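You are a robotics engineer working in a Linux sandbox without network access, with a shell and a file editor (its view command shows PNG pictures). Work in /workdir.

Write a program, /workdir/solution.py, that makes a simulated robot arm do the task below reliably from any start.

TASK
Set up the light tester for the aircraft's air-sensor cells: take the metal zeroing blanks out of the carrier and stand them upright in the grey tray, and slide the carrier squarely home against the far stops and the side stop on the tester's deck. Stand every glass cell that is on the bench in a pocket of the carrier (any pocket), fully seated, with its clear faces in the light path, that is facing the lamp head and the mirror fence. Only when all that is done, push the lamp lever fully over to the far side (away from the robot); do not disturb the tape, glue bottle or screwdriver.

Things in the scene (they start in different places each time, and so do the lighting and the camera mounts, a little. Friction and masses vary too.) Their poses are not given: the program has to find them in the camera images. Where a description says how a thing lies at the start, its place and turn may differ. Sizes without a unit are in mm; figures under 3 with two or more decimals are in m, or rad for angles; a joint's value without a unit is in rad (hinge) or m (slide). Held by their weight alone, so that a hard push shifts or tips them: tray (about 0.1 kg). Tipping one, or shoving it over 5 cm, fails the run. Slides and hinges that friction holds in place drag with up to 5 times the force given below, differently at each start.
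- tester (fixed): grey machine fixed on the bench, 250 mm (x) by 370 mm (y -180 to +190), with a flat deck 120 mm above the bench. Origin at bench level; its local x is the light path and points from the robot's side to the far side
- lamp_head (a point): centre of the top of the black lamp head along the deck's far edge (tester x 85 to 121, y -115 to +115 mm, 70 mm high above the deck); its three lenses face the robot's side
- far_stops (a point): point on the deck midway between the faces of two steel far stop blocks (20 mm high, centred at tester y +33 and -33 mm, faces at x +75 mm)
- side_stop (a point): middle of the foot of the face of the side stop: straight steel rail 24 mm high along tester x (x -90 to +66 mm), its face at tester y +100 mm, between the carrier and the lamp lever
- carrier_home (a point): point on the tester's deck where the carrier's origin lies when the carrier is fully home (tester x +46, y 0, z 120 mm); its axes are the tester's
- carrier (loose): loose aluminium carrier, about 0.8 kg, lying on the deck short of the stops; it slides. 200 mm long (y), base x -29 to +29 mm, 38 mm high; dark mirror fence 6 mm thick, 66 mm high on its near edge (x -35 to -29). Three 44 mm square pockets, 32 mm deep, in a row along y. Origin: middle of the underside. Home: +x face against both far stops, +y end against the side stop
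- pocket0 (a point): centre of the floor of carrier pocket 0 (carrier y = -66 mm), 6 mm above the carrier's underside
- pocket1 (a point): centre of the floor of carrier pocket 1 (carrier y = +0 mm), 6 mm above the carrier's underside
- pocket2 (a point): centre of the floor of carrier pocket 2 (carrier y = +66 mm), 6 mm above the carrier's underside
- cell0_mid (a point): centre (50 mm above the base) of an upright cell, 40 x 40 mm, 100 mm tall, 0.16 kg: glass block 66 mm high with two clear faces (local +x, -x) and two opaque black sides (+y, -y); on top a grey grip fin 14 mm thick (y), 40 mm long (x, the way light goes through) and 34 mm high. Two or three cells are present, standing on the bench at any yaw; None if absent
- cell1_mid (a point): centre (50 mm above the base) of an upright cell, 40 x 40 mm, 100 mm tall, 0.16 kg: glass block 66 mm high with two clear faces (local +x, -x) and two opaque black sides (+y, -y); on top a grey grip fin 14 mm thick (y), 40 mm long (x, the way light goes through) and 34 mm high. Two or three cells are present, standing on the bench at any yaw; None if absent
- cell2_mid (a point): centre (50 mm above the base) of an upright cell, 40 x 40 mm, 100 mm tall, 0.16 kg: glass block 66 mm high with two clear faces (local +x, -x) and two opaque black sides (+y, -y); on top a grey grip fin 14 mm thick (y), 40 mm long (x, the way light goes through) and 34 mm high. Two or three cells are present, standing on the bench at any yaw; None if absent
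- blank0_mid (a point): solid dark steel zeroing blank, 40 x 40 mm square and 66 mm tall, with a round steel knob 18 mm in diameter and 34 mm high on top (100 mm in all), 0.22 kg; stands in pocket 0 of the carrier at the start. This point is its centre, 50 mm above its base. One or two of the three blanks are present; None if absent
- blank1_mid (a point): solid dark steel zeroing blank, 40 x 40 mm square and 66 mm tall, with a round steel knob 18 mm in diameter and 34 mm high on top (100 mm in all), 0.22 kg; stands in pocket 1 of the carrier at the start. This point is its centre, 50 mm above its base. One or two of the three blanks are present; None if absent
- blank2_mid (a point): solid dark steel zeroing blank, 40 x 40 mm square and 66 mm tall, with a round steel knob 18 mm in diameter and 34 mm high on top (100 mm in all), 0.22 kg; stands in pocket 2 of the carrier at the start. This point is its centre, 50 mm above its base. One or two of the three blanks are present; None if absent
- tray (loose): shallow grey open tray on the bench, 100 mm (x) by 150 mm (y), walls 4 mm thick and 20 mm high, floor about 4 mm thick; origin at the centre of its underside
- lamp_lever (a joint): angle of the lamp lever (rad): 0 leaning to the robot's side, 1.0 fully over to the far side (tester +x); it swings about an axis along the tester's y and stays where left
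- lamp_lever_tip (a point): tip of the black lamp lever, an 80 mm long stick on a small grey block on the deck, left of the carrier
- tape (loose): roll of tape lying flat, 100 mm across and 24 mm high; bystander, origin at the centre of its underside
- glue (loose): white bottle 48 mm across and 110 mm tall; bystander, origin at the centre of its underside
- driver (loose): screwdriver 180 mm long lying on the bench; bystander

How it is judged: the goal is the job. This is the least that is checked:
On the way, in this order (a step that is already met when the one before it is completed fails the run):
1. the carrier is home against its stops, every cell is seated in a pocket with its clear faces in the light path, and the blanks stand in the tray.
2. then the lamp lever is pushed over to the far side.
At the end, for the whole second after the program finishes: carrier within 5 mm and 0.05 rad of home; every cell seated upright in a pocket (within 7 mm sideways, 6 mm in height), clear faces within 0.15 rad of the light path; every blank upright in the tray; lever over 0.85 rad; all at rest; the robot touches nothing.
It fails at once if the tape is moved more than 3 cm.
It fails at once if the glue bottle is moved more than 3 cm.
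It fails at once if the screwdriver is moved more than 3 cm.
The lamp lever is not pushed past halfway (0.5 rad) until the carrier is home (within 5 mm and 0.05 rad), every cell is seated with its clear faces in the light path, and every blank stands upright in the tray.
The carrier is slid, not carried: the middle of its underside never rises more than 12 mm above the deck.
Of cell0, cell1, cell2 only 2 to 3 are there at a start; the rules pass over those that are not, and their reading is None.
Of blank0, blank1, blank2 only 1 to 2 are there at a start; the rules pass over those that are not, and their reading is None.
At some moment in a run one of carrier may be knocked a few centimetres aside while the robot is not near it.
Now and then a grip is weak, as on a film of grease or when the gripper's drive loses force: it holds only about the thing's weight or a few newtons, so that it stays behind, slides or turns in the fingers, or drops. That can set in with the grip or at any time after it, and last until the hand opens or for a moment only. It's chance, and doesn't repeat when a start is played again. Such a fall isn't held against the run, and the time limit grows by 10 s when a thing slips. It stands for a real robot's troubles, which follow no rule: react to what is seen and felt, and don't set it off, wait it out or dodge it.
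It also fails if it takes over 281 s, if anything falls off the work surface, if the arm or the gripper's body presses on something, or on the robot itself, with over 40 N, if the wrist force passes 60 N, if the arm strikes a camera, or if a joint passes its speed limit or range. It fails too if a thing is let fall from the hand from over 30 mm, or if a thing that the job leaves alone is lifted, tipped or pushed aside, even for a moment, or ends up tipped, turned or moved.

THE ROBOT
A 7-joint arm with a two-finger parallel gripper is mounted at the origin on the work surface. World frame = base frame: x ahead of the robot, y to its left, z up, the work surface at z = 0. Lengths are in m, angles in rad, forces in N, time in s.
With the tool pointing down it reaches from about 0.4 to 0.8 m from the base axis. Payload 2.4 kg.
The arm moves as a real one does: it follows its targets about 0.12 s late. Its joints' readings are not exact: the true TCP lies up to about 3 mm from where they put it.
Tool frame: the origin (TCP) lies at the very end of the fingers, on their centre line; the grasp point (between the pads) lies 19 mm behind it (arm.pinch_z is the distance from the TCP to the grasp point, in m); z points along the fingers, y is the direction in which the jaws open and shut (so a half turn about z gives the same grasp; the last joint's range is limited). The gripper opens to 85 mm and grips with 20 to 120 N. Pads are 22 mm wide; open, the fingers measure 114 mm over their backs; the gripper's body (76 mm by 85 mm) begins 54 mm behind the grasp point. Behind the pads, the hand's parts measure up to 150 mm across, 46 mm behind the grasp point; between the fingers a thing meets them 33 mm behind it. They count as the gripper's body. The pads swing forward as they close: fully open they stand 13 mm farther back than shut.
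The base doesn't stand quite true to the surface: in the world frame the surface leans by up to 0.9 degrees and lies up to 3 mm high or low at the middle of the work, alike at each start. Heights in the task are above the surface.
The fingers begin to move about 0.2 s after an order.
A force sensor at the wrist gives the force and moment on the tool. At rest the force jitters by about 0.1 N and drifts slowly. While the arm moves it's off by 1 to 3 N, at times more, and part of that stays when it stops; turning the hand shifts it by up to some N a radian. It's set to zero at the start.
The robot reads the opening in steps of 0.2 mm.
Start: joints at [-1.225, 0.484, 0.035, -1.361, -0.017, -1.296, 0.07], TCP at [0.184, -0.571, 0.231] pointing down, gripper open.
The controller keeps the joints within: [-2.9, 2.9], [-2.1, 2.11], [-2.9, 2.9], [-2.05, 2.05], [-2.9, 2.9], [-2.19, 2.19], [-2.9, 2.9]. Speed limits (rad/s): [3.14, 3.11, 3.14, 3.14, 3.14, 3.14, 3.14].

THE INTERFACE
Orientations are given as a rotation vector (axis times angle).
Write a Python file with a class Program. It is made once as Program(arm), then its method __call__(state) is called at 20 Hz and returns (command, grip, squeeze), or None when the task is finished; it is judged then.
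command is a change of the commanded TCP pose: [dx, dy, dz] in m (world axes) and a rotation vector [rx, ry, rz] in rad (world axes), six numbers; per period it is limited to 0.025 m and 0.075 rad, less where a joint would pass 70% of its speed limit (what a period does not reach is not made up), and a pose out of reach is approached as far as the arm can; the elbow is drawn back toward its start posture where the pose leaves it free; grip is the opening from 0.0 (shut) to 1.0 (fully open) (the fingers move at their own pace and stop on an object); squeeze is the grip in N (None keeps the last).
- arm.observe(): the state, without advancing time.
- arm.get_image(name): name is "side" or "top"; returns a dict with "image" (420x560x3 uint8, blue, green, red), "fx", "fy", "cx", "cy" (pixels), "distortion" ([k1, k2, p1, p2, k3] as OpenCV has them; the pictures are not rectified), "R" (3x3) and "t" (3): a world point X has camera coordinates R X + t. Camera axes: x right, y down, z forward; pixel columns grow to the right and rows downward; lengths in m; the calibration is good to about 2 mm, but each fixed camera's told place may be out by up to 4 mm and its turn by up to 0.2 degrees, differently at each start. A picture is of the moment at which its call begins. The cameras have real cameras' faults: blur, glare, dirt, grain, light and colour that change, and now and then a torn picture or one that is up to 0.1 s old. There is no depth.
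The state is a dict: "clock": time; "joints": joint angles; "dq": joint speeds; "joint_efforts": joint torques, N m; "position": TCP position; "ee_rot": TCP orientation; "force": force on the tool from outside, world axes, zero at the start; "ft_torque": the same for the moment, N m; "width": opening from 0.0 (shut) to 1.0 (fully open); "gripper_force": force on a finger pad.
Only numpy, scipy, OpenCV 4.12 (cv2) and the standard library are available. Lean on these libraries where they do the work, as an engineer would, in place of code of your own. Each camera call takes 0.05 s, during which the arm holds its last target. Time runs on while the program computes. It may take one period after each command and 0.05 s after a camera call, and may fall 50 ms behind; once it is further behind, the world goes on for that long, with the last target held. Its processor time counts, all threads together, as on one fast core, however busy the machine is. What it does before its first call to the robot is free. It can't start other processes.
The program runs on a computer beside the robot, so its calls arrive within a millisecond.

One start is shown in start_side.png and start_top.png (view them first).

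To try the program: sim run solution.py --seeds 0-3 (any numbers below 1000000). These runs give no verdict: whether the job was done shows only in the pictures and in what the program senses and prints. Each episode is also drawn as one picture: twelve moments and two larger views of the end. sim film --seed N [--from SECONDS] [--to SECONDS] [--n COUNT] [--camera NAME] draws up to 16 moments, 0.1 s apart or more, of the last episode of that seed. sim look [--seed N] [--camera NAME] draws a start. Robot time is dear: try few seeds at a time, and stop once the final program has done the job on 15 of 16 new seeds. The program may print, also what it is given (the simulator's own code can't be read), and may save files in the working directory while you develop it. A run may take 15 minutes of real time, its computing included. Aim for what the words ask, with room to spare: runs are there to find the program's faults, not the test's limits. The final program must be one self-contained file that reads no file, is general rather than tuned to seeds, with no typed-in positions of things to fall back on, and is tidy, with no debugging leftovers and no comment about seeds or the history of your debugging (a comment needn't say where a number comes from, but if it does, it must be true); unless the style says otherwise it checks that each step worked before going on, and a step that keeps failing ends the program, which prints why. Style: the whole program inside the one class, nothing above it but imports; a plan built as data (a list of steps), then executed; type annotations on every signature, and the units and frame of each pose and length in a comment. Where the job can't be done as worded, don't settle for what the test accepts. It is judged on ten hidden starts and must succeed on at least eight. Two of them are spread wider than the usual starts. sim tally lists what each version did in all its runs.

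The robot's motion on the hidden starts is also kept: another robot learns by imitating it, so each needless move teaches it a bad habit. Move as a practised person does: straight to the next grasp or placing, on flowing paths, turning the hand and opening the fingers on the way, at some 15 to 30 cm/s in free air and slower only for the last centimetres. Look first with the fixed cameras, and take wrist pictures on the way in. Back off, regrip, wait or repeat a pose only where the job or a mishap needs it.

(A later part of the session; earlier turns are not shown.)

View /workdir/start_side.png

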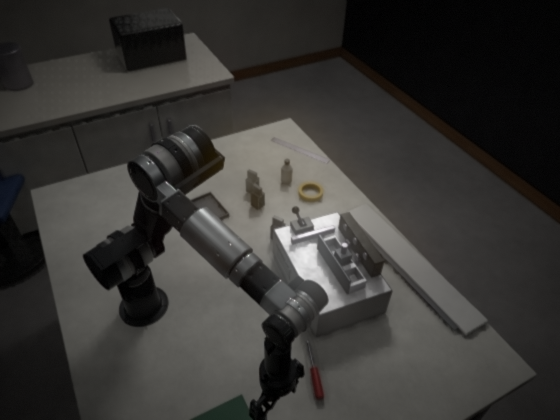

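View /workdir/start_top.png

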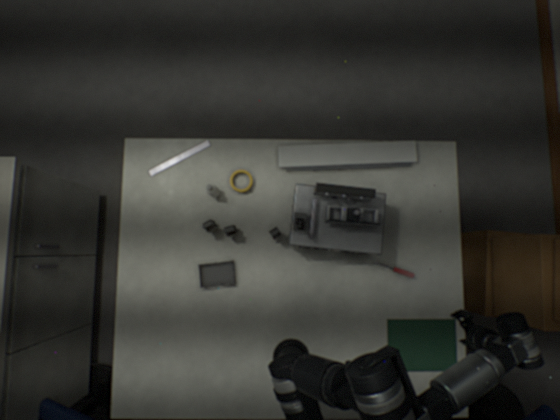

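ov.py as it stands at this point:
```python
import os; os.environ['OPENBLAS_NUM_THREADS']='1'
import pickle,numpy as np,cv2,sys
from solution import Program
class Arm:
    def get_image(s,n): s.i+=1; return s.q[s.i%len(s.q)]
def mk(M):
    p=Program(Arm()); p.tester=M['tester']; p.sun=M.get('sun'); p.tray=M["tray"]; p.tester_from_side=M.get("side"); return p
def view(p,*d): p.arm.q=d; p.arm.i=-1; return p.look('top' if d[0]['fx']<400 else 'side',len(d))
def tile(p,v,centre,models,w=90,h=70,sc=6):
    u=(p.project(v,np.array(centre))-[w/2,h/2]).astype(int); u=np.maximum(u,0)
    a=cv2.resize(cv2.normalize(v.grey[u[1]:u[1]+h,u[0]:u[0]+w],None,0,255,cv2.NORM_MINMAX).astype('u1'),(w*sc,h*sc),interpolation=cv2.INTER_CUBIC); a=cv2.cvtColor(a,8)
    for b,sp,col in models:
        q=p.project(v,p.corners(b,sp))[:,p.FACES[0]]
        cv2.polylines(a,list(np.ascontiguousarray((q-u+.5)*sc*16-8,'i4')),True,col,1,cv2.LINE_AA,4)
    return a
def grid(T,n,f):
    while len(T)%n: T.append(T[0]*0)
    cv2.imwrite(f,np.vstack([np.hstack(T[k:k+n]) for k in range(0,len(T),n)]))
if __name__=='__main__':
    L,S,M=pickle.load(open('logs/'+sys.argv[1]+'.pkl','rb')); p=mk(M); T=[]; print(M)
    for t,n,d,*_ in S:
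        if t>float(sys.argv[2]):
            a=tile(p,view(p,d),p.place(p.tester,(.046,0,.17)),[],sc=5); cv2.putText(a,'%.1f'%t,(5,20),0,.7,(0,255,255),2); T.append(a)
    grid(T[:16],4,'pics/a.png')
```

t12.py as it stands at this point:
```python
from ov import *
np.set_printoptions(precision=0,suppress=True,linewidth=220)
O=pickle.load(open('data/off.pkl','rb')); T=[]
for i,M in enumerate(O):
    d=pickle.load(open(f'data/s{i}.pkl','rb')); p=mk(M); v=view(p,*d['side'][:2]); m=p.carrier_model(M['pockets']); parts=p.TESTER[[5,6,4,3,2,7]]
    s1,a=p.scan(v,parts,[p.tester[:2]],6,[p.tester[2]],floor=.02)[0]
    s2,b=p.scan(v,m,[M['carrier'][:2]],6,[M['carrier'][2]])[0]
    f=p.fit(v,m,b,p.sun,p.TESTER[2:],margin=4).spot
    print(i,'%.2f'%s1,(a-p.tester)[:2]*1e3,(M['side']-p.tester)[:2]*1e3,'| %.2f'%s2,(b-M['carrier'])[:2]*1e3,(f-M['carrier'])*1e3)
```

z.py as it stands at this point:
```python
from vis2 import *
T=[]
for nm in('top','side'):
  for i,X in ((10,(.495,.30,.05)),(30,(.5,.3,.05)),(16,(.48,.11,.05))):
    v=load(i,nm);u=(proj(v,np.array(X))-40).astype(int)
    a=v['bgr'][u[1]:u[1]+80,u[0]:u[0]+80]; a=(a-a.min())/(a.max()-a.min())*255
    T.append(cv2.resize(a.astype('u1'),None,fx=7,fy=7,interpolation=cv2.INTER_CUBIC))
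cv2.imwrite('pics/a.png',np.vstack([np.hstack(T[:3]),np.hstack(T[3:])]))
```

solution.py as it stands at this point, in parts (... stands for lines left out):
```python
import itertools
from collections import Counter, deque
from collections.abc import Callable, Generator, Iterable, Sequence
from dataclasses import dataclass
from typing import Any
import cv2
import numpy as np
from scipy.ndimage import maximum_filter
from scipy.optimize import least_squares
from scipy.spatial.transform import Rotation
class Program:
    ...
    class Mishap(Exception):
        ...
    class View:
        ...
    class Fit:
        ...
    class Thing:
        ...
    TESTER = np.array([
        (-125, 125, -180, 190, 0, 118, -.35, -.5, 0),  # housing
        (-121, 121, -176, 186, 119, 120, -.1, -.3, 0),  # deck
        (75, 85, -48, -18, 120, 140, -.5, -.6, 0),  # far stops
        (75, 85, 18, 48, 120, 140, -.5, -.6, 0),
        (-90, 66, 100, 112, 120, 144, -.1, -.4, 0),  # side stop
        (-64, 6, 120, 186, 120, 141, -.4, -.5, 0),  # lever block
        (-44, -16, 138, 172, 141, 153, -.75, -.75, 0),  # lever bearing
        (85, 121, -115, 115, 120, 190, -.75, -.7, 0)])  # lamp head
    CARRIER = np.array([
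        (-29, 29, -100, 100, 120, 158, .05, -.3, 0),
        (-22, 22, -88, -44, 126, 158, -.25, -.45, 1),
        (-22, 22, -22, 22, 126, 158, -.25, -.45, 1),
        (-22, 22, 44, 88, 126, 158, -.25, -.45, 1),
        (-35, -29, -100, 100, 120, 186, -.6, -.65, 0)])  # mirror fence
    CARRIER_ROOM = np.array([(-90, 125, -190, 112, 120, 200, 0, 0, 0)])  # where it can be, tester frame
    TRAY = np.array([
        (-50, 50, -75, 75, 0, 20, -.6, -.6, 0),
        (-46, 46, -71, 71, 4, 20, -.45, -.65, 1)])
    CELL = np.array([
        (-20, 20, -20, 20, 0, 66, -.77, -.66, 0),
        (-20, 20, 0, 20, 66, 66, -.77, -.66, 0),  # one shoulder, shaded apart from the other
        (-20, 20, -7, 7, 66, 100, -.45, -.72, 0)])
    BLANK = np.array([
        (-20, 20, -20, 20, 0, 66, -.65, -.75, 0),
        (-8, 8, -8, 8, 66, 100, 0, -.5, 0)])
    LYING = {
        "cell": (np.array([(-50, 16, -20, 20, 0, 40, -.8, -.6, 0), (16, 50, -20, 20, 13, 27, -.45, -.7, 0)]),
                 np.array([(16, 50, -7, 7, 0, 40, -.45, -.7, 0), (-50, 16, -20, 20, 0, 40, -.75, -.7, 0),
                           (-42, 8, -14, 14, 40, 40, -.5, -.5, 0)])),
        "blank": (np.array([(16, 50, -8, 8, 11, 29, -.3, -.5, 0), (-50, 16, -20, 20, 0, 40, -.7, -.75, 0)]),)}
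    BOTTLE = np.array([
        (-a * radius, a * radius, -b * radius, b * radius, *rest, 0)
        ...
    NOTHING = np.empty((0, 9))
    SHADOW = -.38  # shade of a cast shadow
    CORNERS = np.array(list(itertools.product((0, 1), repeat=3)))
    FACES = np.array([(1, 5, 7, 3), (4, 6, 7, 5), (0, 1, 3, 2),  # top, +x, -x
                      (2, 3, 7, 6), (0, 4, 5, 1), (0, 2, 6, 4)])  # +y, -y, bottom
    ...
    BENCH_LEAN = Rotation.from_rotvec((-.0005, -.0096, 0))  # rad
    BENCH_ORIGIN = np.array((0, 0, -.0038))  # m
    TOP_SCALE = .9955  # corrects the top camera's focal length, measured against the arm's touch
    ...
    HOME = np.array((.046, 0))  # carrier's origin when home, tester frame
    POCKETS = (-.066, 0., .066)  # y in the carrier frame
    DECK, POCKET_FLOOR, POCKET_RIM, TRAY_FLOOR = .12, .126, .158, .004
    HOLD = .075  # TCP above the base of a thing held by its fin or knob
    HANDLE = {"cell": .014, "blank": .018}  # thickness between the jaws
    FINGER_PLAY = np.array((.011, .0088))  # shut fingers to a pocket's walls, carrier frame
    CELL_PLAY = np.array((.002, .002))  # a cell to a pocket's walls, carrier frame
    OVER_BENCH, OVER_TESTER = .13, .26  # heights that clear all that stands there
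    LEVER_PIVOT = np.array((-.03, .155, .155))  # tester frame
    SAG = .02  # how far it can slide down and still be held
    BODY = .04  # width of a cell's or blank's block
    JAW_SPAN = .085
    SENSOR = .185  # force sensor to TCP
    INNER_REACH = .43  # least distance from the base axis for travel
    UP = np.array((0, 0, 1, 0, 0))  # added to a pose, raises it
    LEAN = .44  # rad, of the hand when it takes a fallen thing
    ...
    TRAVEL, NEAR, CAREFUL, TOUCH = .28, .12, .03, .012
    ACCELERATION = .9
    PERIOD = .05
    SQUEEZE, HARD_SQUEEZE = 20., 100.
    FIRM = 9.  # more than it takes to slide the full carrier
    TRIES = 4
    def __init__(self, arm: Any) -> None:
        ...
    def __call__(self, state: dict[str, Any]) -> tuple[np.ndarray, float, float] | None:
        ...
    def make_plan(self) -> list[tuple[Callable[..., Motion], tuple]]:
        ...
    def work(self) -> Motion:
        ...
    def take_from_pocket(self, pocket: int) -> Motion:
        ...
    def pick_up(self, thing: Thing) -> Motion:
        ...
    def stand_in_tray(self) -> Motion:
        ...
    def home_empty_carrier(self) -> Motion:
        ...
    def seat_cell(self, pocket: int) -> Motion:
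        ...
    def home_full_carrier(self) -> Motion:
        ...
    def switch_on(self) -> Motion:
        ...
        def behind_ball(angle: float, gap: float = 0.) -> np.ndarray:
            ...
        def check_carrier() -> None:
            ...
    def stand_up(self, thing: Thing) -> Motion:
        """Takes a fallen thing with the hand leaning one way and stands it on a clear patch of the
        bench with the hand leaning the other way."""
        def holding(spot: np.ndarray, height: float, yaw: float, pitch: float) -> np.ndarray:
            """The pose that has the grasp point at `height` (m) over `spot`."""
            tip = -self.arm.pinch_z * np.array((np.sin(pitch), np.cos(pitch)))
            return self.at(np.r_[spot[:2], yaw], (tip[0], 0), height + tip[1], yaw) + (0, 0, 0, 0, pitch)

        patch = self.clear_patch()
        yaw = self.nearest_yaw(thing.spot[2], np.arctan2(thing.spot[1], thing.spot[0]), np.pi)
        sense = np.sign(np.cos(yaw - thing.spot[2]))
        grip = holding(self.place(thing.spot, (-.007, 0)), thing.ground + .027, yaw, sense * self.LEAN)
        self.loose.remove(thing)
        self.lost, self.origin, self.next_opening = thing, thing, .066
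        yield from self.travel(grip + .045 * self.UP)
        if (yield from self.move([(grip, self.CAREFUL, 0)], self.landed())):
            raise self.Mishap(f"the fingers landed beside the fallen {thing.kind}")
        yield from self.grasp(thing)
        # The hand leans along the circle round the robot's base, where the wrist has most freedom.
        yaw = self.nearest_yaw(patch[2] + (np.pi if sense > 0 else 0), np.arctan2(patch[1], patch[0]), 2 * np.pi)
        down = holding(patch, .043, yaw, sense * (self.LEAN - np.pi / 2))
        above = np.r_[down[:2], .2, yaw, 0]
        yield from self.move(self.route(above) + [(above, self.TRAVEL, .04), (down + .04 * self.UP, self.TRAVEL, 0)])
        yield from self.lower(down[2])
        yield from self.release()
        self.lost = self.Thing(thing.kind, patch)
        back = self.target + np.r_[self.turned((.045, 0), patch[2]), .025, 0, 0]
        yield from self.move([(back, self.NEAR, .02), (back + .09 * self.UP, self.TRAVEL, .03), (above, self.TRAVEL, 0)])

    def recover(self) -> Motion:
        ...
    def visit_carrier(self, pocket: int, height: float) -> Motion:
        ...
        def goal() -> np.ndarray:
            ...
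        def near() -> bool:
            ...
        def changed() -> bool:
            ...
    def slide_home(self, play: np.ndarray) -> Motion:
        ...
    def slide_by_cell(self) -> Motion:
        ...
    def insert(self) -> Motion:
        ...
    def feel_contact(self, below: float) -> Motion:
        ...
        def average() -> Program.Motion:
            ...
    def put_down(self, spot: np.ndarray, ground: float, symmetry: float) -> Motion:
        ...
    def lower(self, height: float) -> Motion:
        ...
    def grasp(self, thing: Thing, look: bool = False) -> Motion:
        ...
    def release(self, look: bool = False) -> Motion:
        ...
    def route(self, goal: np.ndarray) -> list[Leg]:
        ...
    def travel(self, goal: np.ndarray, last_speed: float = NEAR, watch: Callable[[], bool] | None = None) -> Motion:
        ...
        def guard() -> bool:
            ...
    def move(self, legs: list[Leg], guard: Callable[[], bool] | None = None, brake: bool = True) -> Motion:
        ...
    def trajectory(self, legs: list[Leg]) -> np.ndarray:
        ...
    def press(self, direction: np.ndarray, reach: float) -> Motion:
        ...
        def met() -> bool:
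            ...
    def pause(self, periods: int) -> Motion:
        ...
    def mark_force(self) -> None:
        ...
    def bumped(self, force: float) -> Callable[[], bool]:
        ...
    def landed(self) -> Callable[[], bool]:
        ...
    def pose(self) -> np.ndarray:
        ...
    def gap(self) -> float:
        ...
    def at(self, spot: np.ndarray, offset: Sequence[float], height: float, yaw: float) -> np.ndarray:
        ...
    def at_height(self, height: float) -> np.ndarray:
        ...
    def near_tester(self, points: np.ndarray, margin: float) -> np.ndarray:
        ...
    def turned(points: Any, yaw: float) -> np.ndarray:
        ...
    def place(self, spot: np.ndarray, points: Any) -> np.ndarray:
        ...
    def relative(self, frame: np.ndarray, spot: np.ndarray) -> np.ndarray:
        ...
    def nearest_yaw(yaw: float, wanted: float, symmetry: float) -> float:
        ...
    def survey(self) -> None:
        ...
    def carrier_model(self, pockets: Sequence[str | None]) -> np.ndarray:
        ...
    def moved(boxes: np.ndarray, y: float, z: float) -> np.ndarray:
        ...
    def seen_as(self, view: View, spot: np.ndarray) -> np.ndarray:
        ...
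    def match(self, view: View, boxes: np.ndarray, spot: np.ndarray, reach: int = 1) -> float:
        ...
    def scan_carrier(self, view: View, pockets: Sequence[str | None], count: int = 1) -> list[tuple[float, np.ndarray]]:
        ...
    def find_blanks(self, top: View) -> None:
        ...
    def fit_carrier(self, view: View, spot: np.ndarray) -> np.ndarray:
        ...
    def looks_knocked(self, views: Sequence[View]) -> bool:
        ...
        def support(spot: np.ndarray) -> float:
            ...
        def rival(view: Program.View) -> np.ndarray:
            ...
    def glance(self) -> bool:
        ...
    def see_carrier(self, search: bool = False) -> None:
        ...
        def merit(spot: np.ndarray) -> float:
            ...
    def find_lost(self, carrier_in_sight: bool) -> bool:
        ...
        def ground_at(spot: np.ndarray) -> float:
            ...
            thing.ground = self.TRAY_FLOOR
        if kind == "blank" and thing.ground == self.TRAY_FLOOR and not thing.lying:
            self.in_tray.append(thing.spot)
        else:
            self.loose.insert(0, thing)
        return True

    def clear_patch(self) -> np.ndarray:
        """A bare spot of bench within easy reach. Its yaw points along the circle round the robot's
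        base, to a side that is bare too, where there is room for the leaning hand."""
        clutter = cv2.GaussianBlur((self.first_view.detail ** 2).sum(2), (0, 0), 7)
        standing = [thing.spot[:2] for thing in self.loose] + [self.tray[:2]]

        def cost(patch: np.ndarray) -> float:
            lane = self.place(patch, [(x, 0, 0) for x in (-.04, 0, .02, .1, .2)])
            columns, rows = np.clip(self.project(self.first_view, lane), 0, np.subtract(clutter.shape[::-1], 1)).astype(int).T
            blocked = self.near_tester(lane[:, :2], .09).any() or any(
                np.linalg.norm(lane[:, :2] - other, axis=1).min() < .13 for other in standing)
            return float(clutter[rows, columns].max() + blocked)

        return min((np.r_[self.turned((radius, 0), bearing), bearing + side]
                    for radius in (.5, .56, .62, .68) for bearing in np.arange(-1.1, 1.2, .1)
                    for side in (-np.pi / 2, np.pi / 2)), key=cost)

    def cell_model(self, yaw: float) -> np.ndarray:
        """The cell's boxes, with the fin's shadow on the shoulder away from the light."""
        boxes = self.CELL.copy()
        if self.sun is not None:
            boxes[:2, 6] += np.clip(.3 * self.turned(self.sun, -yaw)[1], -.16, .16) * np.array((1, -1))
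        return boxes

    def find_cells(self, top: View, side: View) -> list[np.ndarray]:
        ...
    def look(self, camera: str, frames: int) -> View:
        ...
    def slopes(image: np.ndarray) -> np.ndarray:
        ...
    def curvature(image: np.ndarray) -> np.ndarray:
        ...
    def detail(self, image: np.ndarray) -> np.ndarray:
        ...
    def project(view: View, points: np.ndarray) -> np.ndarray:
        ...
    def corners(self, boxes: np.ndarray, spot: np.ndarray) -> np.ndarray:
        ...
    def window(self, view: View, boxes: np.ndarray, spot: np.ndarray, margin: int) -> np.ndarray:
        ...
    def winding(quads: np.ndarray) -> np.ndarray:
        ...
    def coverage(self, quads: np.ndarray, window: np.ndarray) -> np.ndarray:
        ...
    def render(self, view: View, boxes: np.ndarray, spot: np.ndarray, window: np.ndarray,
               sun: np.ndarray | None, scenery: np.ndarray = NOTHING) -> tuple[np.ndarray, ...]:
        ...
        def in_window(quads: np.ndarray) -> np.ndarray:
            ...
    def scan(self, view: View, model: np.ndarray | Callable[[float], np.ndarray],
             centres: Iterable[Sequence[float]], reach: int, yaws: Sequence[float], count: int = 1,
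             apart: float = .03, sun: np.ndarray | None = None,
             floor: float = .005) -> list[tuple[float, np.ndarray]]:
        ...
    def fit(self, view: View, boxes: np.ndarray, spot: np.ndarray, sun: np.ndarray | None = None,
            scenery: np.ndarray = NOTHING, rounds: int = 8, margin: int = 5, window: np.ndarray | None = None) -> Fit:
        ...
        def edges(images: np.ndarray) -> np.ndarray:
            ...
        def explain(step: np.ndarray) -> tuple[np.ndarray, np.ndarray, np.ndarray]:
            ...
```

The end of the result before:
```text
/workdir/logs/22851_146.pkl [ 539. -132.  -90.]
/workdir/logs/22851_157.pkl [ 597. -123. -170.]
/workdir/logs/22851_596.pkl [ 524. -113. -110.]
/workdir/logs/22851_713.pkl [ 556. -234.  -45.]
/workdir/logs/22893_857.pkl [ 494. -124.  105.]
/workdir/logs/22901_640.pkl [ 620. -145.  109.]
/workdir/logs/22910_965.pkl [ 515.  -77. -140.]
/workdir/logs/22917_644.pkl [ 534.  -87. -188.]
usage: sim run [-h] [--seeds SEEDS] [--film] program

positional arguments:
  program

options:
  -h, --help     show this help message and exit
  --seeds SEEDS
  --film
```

```bash
cd /workdir && python3 mkdev.py inj.py && echo "MODES={(539,-132):'blank_stay',(597,-123):'cell_stay',(524,-113):'cell_bench',(556,-234):'blank_bench'}" >> dev.py && sim run dev.py --seeds 4-7
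```

```text
seed 4: ran (48.75 s, 5.85 s of it while the program computed)
  peaks (forces smoothed over 0.04 s; joint_speed as a share of its limit): {'wrist_N': 14.97, 'joint_speed': 0.24}
  printed:
      0.0 tester [ 597.7 -124.1 -170.2] [None, None, 'blank'] cells [[691.0, 199.0, 675.0], [430.0, 88.0, 1314.0]] side-top [ -2.9 -12.2]
      10.2 release blank z 82.4 
      10.3 carrier [  10.   -45.1 -100.4]
      17.0 home felt [ 2.9 -6. ] prior [-0.9 -4.2]
      20.3 INJECT cell_stay [6.926e+02 1.921e+02 7.500e+01 6.751e+02 6.000e-01]
    21.0 s, seat_cell: the cell slipped out of the fingers
    lost [(2.08, array([0.69 , 0.196, 0.634]), 0.0, False), (1.3, array([ 0.648, -0.036,  2.815]), 0.158, False), (1.26, array([ 0.637, -0.061,  2.941]), 0.158, False)]
      23.5 find_lost True [None, None, None] [('cell', [690.0, 196.0, 634.0], 0.0, False), ('cell', [430.0, 88.0, 1314.0], 0.0, False)]
      34.0 release cell z 201.0 
      42.3 release cell z 201.7 
    Done: blanks in the tray, cells seated, carrier home, lamp on.
    log /workdir/logs/23463_593.pkl
seed 5: ran (58.21 s, 6.31 s of it while the program computed)
  peaks (forces smoothed over 0.04 s; joint_speed as a share of its limit): {'wrist_N': 13.75, 'joint_speed': 0.26}
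  printed:
      0.0 tester [ 539.  -132.4  -90. ] ['blank', 'blank', None] cells [[352.0, 256.0, 960.0], [548.0, 425.0, 2387.0]] side-top [-3.8  0.5]
      6.2 INJECT blank_stay [ 5.113e+02 -2.384e+02  2.011e+02 -2.185e+02  2.000e-01]
    7.0 s, stand_in_tray: the blank slipped out of the fingers
      9.8 carrier [  -8.   -42.6 -117.1]
    lost [(1.47, array([ 0.507, -0.228,  1.324]), 0.158, False)]
    pocket 0 0.74 0.91
      9.8 find_lost True ['blank', 'blank', None] [('cell', [352.0, 256.0, 960.0], 0.0, False), ('cell', [548.0, 425.0, 2387.0], 0.0, False)]
      20.5 release blank z 78.6 
      20.6 carrier [  -8.   -42.3 -133.1]
      27.6 release blank z 81.8 
      27.7 looks knocked 2
      27.7 carrier [ 43.8 -49.4 151.7]
      34.6 home felt [-0.2 -0.5] prior [-1.2 -0.4]
      42.9 release cell z 201.2 
      51.8 release cell z 200.3 
    Done: blanks in the tray, cells seated, carrier home, lamp on.
    log /workdir/logs/23463_768.pkl
seed 6: stopped at 25.64 s: the arm or the gripper's body pressed on something with over 40 N (arm wrist1 on tester_c0) (25.64 s, 4.25 s of it while the program computed)
  peaks (forces smoothed over 0.04 s; joint_speed as a share of its limit): {'wrist_N': 4.2, 'joint_speed': 0.27}
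  printed:
      0.0 tester [ 556.5 -234.8  -45.5] ['blank', 'blank', None] cells [[350.0, 297.0, 451.0], [488.0, 378.0, 1077.0], [539.0, 227.0, 2985.0]] side-top [3.5 0.1]
      8.5 INJECT blank_bench [481.2  29.  328.8 -75.8  -0.9]
    9.2 s, stand_in_tray: the blank slipped out of the fingers
    lost [(2.08, array([0.435, 0.054, 0.932]), 0.0, True), (2.04, array([0.416, 0.026, 4.138]), 0.0, True), (1.59, array([0.419, 0.032, 1.015]), 0.0, False)]
      12.1 find_lost True [None, 'blank', None] [('blank', [435.0, 54.0, 932.0], 0.0, True), ('cell', [350.0, 297.0, 451.0], 0.0, False), ('cell', [488.0, 378.0, 1077.0], 0.0, False), ('cell', [539.0, 227.0, 2985.0], 0.0, False)]
seed 7: ran (90.05 s, 10.5 s of it while the program computed)
  peaks (forces smoothed over 0.04 s; joint_speed as a share of its limit): {'wrist_N': 19.43, 'joint_speed': 0.36}
  printed:
      0.0 tester [ 524.1 -113.5 -108.9] ['blank', None, 'blank'] cells [[660.0, 222.0, 2478.0], [437.0, 444.0, 2362.0], [528.0, 293.0, 795.0]] side-top [-4.9  2.2]
      10.4 release blank z 79.2 
      10.4 carrier [ -1.  -27.7  97.1]
      17.2 release blank z 78.7 
      17.2 looks knocked 2
      17.2 carrier [-53.2 -18.6  86.3]
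      24.5 home felt [-1.1 -0.7] prior [-1.5  1.1]
      28.6 INJECT cell_bench [ 6.524e+02  1.933e+02  2.424e+02 -6.229e+02 -2.000e-01]
    29.3 s, seat_cell: the cell slipped out of the fingers
    lost [(1.74, array([0.574, 0.17 , 2.505]), 0.0, True), (1.56, array([0.6  , 0.15 , 5.621]), 0.0, True), (1.49, array([ 0.583, -0.051,  1.414]), 0.158, False)]
    pocket 0 1.16 0.93
    pocket 1 1.16 0.98
    pocket 2 1.16 1.01
      31.5 find_lost True [None, None, None] [('cell', [574.0, 170.0, 2505.0], 0.0, True), ('cell', [437.0, 444.0, 2362.0], 0.0, False), ('cell', [528.0, 293.0, 795.0], 0.0, False)]
      46.9 release cell z 37.9 
    lost [(2.12, array([0.286, 0.55 , 2.652]), 0.0, False), (1.58, array([0.289, 0.529, 2.73 ]), 0.0, False), (1.27, array([0.279, 0.532, 4.662]), 0.0, True)]
      53.6 find_lost True [None, None, None] [('cell', [286.0, 550.0, 2652.0], 0.0, False), ('cell', [437.0, 444.0, 2362.0], 0.0, False), ('cell', [528.0, 293.0, 795.0], 0.0, False)]
      66.3 release cell z 200.8 
      75.5 release cell z 200.9 
      83.5 release cell z 201.1 
    Done: blanks in the tray, cells seated, carrier home, lamp on.
    log /workdir/logs/23463_83.pkl
seed 4 drawn, picture: /workdir/pics/film_71_4.png
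seed 5 drawn, picture: /workdir/pics/film_71_5.png
seed 6 drawn, picture: /workdir/pics/film_71_6.png
seed 7 drawn, picture: /workdir/pics/film_71_7.png
4 run
```

```bash
cd /workdir && sim film --seed 6 --from 12 --to 25.7 --n 12 --camera side; sim film --seed 7 --from 33 --to 52 --n 12 --camera side
```

```text
picture: /workdir/pics/part_2_6.png
picture: /workdir/pics/part_3_7.png
```

View /workdir/pics/part_2_6.png

View /workdir/pics/part_3_7.png

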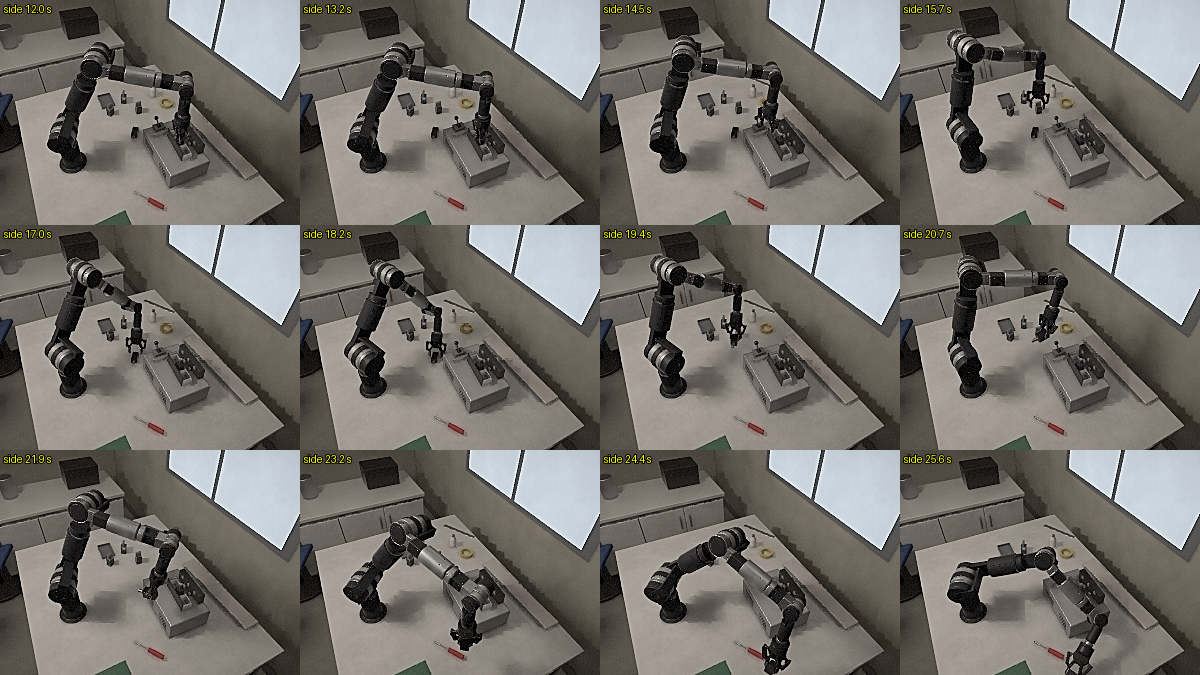

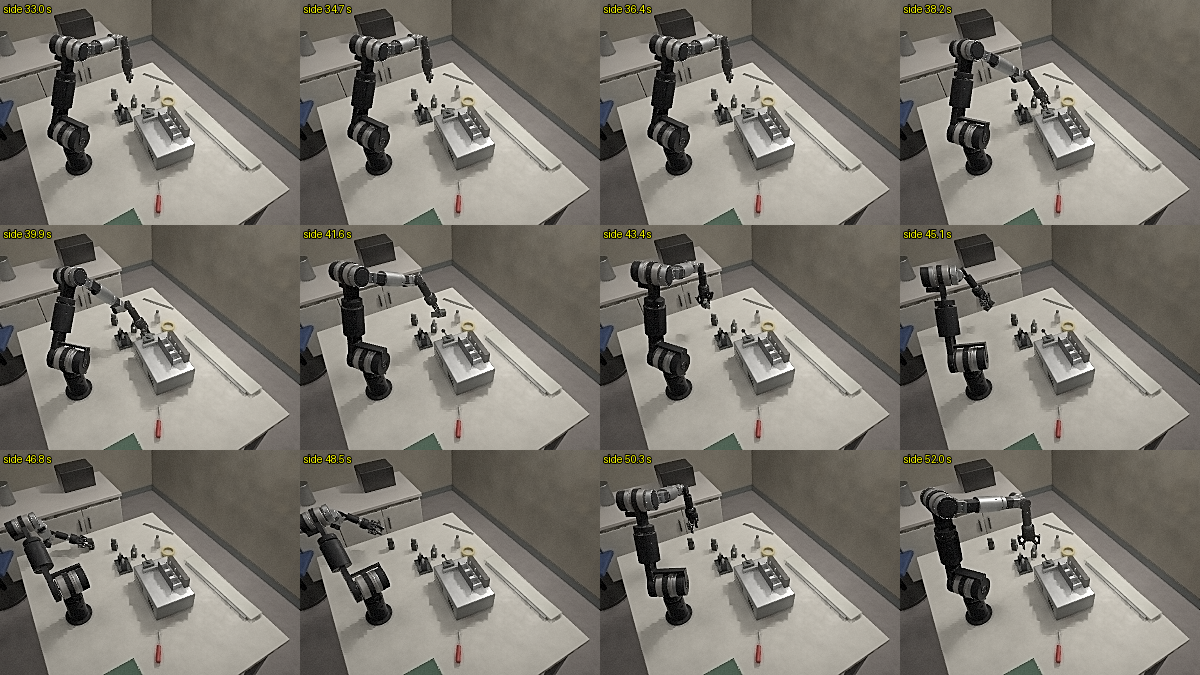

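```bash
cd /workdir && python3 - <<'E'
exec(open('ed.py').read())
between('    def clear_patch(','    def cell_model(','''    def clear_patch(self, near: np.ndarray) -> np.ndarray:
        """A bare spot of bench within easy reach, not far from the spot `near`. Its yaw points along
        the circle round the robot's base, to a side with room for the leaning hand and wrist."""
        clutter = cv2.GaussianBlur((self.first_view.detail ** 2).sum(2), (0, 0), 7)
        standing = [thing.spot[:2] for thing in self.loose] + [self.tray[:2]]

        def cost(patch: np.ndarray) -> float:
            hand = self.place(patch, [(x, 0, 0) for x in (-.04, 0, .02, .1, .2, .26)])
            wrist = self.place(patch, [(x, 0) for x in (0, .2, .4, .5)])
            pixels = np.clip(self.project(self.first_view, hand), 0, np.subtract(clutter.shape[::-1], 1)).astype(int)
            crowded = any(np.linalg.norm(hand[:, :2] - other, axis=1).min() < .13 for other in standing)
            return float(clutter[pixels[:, 1], pixels[:, 0]].max() + .01 * np.hypot(*(patch - near)[:2])
                         + crowded + 2 * self.near_tester(wrist, .12).any())

        return min((np.r_[self.turned((radius, 0), bearing), bearing + side]
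                    for radius in (.5, .56, .62, .68) for bearing in np.arange(-1.2, 1.3, .1)
                    for side in (-np.pi / 2, np.pi / 2)), key=cost)

''')
rep('patch = self.clear_patch()','patch = self.clear_patch(thing.spot)')
rep('''        grip = holding(self.place(thing.spot, (-.007, 0)), thing.ground + .027, yaw, sense * self.LEAN)''','''        # With the tester in the way the hand stays nearly upright; the thing then rocks onto its base.
        cramped = thing.ground < self.DECK and self.near_tester(self.place(thing.spot, (.08, 0)), .07)
        lean = .08 if cramped else self.LEAN
        grip = holding(self.place(thing.spot, (-.007, 0)), thing.ground + .027, yaw, sense * lean)''')
rep('sense * (self.LEAN - np.pi / 2))','sense * max(lean - np.pi / 2, -1.25))')
save()
E
cat > t13.py <<'E'
from ov import *
O=pickle.load(open('data/off.pkl','rb')); T=[]
for i in range(0,48,4):
    M=O[i]; d=pickle.load(open(f'data/s{i}.pkl','rb')); p=mk(M); v=p.first_view=view(p,*d['top']); p.loose=[p.Thing('cell',c) for c in M['cells']]
    q=p.clear_patch(np.array([.5,.15,0])); a=cv2.cvtColor(cv2.normalize(v.grey,None,0,255,cv2.NORM_MINMAX).astype('u1'),8)
    u=p.project(v,p.place(q,[(0,0,0),(.26,0,0)])).astype(int); cv2.line(a,u[0],u[1],(0,0,255)); cv2.circle(a,u[0],5,(0,0,255)); T.append(a[110:,90:490]); print(q.round(2))
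grid(T,4,'pics/a.png')
E
python3 t13.py
python3 mkdev.py inj.py && echo "MODES={(494,-124):'cell_pocket',(620,-145):'cell_deck',(515,-77):'blank_up',(534,-87):'cell_up'}" >> dev.py && sim run dev.py --seeds 8-11
```

View /workdir/pics/a.png

```text
[0.22 0.58 2.77]
[0.23 0.45 2.67]
[0.18 0.47 2.77]
[ 0.47 -0.4  -2.27]
[0.23 0.45 2.67]
[ 0.25  0.63 -0.37]
[0.25 0.5  2.67]
[0.6  0.33 2.07]
[0.23 0.45 2.67]
[0.6  0.33 2.07]
[0.27 0.42 2.57]
[ 0.25  0.63 -0.37]
seed 8: ran (74.57 s, 21.37 s of it while the program computed)
  peaks (forces smoothed over 0.04 s; joint_speed as a share of its limit): {'wrist_N': 17.63, 'joint_speed': 0.39}
  printed:
      0.0 tester [ 493.4 -124.   104.7] [None, 'blank', 'blank'] cells [[632.0, 120.0, 2059.0], [555.0, 239.0, 1083.0]] side-top [-4.6 -9.7]
      10.1 release blank z 79.1 
      10.2 carrier [ 17.1 -46.  -43.4]
      16.9 release blank z 78.5 
      17.0 carrier [ 17.2 -45.6 -45.1]
      23.5 home felt [0.1 1.5] prior [-1.3 -1. ]
      29.8 INJECT cell_pocket [531.8 -52.7 264.3 104.4  -0.7]
    30.6 s, seat_cell: the cell slipped out of the fingers
    lost [(1.33, array([ 0.52 , -0.052,  0.063]), 0.158, False), (1.25, array([ 0.526, -0.11 ,  0.039]), 0.158, False), (0.98, array([ 0.588, -0.087,  4.948]), 0.12, True)]
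    pocket 0 0.92 0.67
    pocket 1 0.92 0.66
    pocket 2 0.92 0.9
      33.1 find_lost True [None, None, None] [('cell', [520.0, -52.0, 63.0], 0.158, False), ('cell', [555.0, 239.0, 1083.0], 0.0, False)]
    41.2 s, pick_up: the fingers shut to 0 mm, not on the cell
    lost [(1.45, array([ 0.422, -0.023,  0.232]), 0.12, False), (1.33, array([ 0.521, -0.052,  0.053]), 0.158, False), (1.07, array([ 0.537, -0.025,  0.111]), 0.158, False)]
    pocket 0 0.93 0.68
    pocket 1 0.93 0.66
    pocket 2 0.93 0.9
      43.6 find_lost True [None, None, None] [('cell', [422.0, -23.0, 232.0], 0.12, False), ('cell', [555.0, 239.0, 1083.0], 0.0, False)]
    51.9 s, pick_up: the fingers shut to 0 mm, not on the cell
    lost [(1.56, array([ 0.449, -0.018,  0.131]), 0.12, False), (1.48, array([ 0.422, -0.023,  0.226]), 0.12, False), (1.33, array([ 0.521, -0.052,  0.048]), 0.158, False)]
    pocket 0 0.92 0.67
    pocket 1 0.92 0.66
    pocket 2 0.92 0.9
      54.3 find_lost True [None, None, None] [('cell', [449.0, -18.0, 131.0], 0.12, False), ('cell', [555.0, 239.0, 1083.0], 0.0, False)]
    62.6 s, pick_up: the fingers shut to 0 mm, not on the cell
    lost [(1.5, array([ 0.456, -0.017,  0.131]), 0.12, False), (1.47, array([ 0.423, -0.023,  0.229]), 0.12, False), (1.34, array([ 0.521, -0.052,  0.05 ]), 0.158, False)]
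    pocket 0 0.93 0.67
    pocket 1 0.93 0.66
    pocket 2 0.93 0.9
      65.0 find_lost True [None, None, None] [('cell', [456.0, -17.0, 131.0], 0.12, False), ('cell', [555.0, 239.0, 1083.0], 0.0, False)]
    73.3 s, pick_up: the fingers shut to 0 mm, not on the cell
    Stopping: pick_up has failed 4 times.
    log /workdir/logs/23604_989.pkl
seed 9: ran (91.05 s, 30.02 s of it while the program computed)
  peaks (forces smoothed over 0.04 s; joint_speed as a share of its limit): {'wrist_N': 61.25, 'joint_speed': 0.69}
  printed:
      0.0 tester [ 620.8 -145.6  108.2] ['blank', None, None] cells [[590.0, 376.0, 181.0], [579.0, 214.0, 356.0]] side-top [-14.2   1.1]
      11.4 release blank z 79.2 
      11.5 carrier [ 11.2 -24.3 125. ]
      18.1 home felt [-6.7 -2.2] prior [-4.  -1.7]
      24.0 INJECT cell_deck [638.1  15.  336.8 123.5  -2.2]
    24.7 s, seat_cell: the cell slipped out of the fingers
    lost [(1.32, array([ 0.654, -0.21 ,  0.061]), 0.158, False), (1.3, array([ 0.61 , -0.068,  1.773]), 0.12, False), (1.26, array([0.619, 0.143, 1.77 ]), 0.0, False)]
    pocket 0 0.84 0.67
    pocket 1 0.84 0.87
    pocket 2 0.84 0.71
      27.0 find_lost True [None, None, None] [('cell', [654.0, -210.0, 61.0], 0.158, False), ('cell', [579.0, 214.0, 356.0], 0.0, False)]
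    35.6 s, pick_up: the fingers shut to 0 mm, not on the cell
    lost [(1.3, array([ 0.654, -0.21 ,  0.054]), 0.158, False), (1.29, array([ 0.61 , -0.067,  1.777]), 0.12, False), (1.01, array([ 0.619, -0.068,  0.038]), 0.12, True)]
    pocket 0 0.83 0.68
    pocket 1 0.83 0.87
      38.6 find_lost True [None, 'cell', None] [('cell', [579.0, 214.0, 356.0], 0.0, False)]
      47.3 looks knocked 1
      47.3 looks knocked 2
      47.3 carrier [ 17.6 -24.2  25.5]
    rim 0.0005 [21.  5.] [-3.  0.]
      51.8 release cell z 201.0 
    54.6 s, home_full_carrier: the fingers shut to 0 mm, not on the cell
      57.5 carrier [ 17.2 -32.8   9.3]
    lost [(1.26, array([ 0.583, -0.101,  1.654]), 0.12, False), (1.14, array([0.632, 0.091, 1.786]), 0.0, True)]
    pocket 0 0.9 0.81
    pocket 1 0.9 0.82
      57.5 find_lost False [None, None, 'cell'] []
    lost [(1.42, array([ 0.811, -0.335,  1.269]), 0.0, True), (1.4, array([ 0.811, -0.335,  1.364]), 0.0, True), (1.39, array([ 0.8  , -0.369,  4.381]), 0.0, True)]
      65.3 find_lost True [None, None, 'cell'] [('cell', [811.0, -335.0, 1269.0], 0.0, True)]
    74.5 s, stand_up: the fingers landed beside the fallen cell
      78.7 carrier [ 17.3 -33.1   3.5]
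    lost [(1.16, array([ 0.631, -0.235,  3.19 ]), 0.158, False)]
    pocket 0 0.88 0.8
    pocket 1 0.88 0.8
      78.7 find_lost False [None, None, 'cell'] []
    lost [(1.38, array([ 0.621, -0.337,  4.917]), 0.0, True), (1.31, array([ 0.624, -0.349,  4.866]), 0.0, True), (1.25, array([ 0.792, -0.438,  2.663]), 0.0, True)]
      85.2 find_lost True [None, None, 'cell'] [('cell', [621.0, -337.0, 4917.0], 0.0, True)]
    91.0 s, stand_up: the hand ran into something
    91.0 s, look: the hand ran into something
    91.0 s, look: the hand ran into something
    91.0 s, look: the hand ran into something
    91.0 s, look: the hand ran into something
    Stopping: look has failed 4 times.
    log /workdir/logs/23604_624.pkl
seed 10: ran (32.45 s, 11.1 s of it while the program computed)
  peaks (forces smoothed over 0.04 s; joint_speed as a share of its limit): {'wrist_N': 37.94, 'joint_speed': 0.33}
  printed:
      0.0 tester [ 515.3  -77.5 -139.2] ['blank', None, 'blank'] cells [[497.0, 216.0, 580.0], [418.0, 274.0, 2596.0]] side-top [-8.8  3.2]
    6.5 s, stand_in_tray: the blank slipped out of the fingers
      9.4 carrier [  5.1 -47.7 105.9]
    lost [(1.56, array([ 0.51 , -0.186,  0.049]), 0.158, False), (0.94, array([ 0.538, -0.189,  0.091]), 0.158, False)]
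    pocket 0 0.81 1.01
      9.4 find_lost True ['blank', None, 'blank'] [('cell', [497.0, 216.0, 580.0], 0.0, False), ('cell', [418.0, 274.0, 2596.0], 0.0, False)]
      14.2 looks knocked 1
      14.2 carrier [  5.5 -48.6 101.8]
      16.7 INJECT blank_up [ 508.6 -190.   263.9  -36.9    2.1]
    17.4 s, stand_in_tray: the blank slipped out of the fingers
      19.9 carrier [  5.3 -47.5 102.5]
    lost []
    pocket 0 1.07 0.82
    pocket 1 1.07 0.92
      19.9 find_lost False [None, None, 'blank'] [('cell', [497.0, 216.0, 580.0], 0.0, False), ('cell', [418.0, 274.0, 2596.0], 0.0, False)]
    lost [(1.51, array([ 0.443, -0.166,  4.402]), 0.12, True), (1.46, array([ 0.454, -0.134,  1.209]), 0.12, True), (1.34, array([ 0.453, -0.349,  2.914]), 0.0, True)]
      25.8 find_lost True [None, None, 'blank'] [('blank', [443.0, -166.0, 4402.0], 0.12, True), ('cell', [497.0, 216.0, 580.0], 0.0, False), ('cell', [418.0, 274.0, 2596.0], 0.0, False)]
    31.1 s, stand_up: the fingers landed beside the fallen blank
    31.1 s, look: the hand ran into something
    31.1 s, look: the hand ran into something
    31.1 s, look: the hand ran into something
    31.1 s, look: the hand ran into something
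    Stopping: look has failed 4 times.
    log /workdir/logs/23604_855.pkl
seed 11: ran (80.12 s, 27.22 s of it while the program computed)
  peaks (forces smoothed over 0.04 s; joint_speed as a share of its limit): {'wrist_N': 12.41, 'joint_speed': 0.31}
  printed:
      0.0 tester [ 534.7  -87.2 -187.7] [None, None, 'blank'] cells [[529.0, 245.0, 2418.0], [532.0, 432.0, -8.0], [414.0, 190.0, -47.0]] side-top [2.4 1.1]
      10.8 release blank z 79.5 
      10.9 carrier [  -4.7  -26.9 -114.9]
      13.5 looks knocked 1
      13.5 looks knocked 2
      13.5 carrier [  -4.6  -27.4 -127.2]
      19.1 home felt [ 2.5 -1. ] prior [ 0.6 -1. ]
      22.9 INJECT cell_up [ 530.7  240.6  179.2 -720.3   -1.3]
    23.7 s, seat_cell: the cell slipped out of the fingers
    lost [(1.41, array([ 0.649, -0.046,  1.359]), 0.12, True), (1.4, array([ 0.579, -0.026,  2.944]), 0.158, False), (1.39, array([ 0.567, -0.086,  2.827]), 0.158, False)]
      25.6 find_lost True [None, None, None] [('cell', [649.0, -46.0, 1359.0], 0.12, True), ('cell', [532.0, 432.0, -8.0], 0.0, False), ('cell', [414.0, 190.0, -47.0], 0.0, False)]
    32.5 s, stand_up: the fingers landed beside the fallen cell
    lost [(1.47, array([ 0.564, -0.087,  2.93 ]), 0.158, False), (1.46, array([ 0.573, -0.026,  3.03 ]), 0.158, False), (1.39, array([ 0.551, -0.146,  2.816]), 0.158, False)]
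    pocket 0 0.78 0.54
    pocket 1 0.78 0.56
    pocket 2 0.78 0.57
      35.4 find_lost True [None, None, None] [('cell', [564.0, -87.0, 2930.0], 0.158, False), ('cell', [532.0, 432.0, -8.0], 0.0, False), ('cell', [414.0, 190.0, -47.0], 0.0, False)]
    44.0 s, pick_up: the fingers shut to 0 mm, not on the cell
    lost [(1.51, array([ 0.563, -0.086,  2.896]), 0.158, False), (1.48, array([ 0.574, -0.026,  3.023]), 0.158, False), (1.39, array([ 0.548, -0.168,  2.942]), 0.158, False)]
    pocket 0 0.75 0.53
    pocket 1 0.75 0.53
    pocket 2 0.75 0.56
      46.7 find_lost True [None, None, None] [('cell', [563.0, -86.0, 2896.0], 0.158, False), ('cell', [532.0, 432.0, -8.0], 0.0, False), ('cell', [414.0, 190.0, -47.0], 0.0, False)]
    55.6 s, pick_up: the fingers shut to 0 mm, not on the cell
    lost [(1.5, array([ 0.563, -0.085,  2.863]), 0.158, False), (1.44, array([ 0.573, -0.026, -0.113]), 0.158, False), (1.39, array([ 0.551, -0.145,  2.821]), 0.158, False)]
    pocket 0 0.74 0.52
    pocket 1 0.74 0.53
    pocket 2 0.74 0.55
      58.3 find_lost True [None, None, None] [('cell', [563.0, -85.0, 2863.0], 0.158, False), ('cell', [532.0, 432.0, -8.0], 0.0, False), ('cell', [414.0, 190.0, -47.0], 0.0, False)]
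    67.2 s, pick_up: the fingers shut to 0 mm, not on the cell
    lost [(1.51, array([ 0.563, -0.086,  2.935]), 0.158, False), (1.41, array([ 0.572, -0.027, -0.049]), 0.158, False), (1.39, array([ 0.551, -0.146,  2.81 ]), 0.158, False)]
    pocket 0 0.78 0.54
    pocket 1 0.78 0.56
    pocket 2 0.78 0.58
      69.9 find_lost True [None, None, None] [('cell', [563.0, -86.0, 2935.0], 0.158, False), ('cell', [532.0, 432.0, -8.0], 0.0, False), ('cell', [414.0, 190.0, -47.0], 0.0, False)]
    78.8 s, pick_up: the fingers shut to 0 mm, not on the cell
    Stopping: pick_up has failed 4 times.
    log /workdir/logs/23604_208.pkl
seed 8 drawn, picture: /workdir/pics/film_75_8.png
seed 9 drawn, picture: /workdir/pics/film_75_9.png
seed 10 drawn, picture: /workdir/pics/film_75_10.png
seed 11 drawn, picture: /workdir/pics/film_75_11.png
4 run
```

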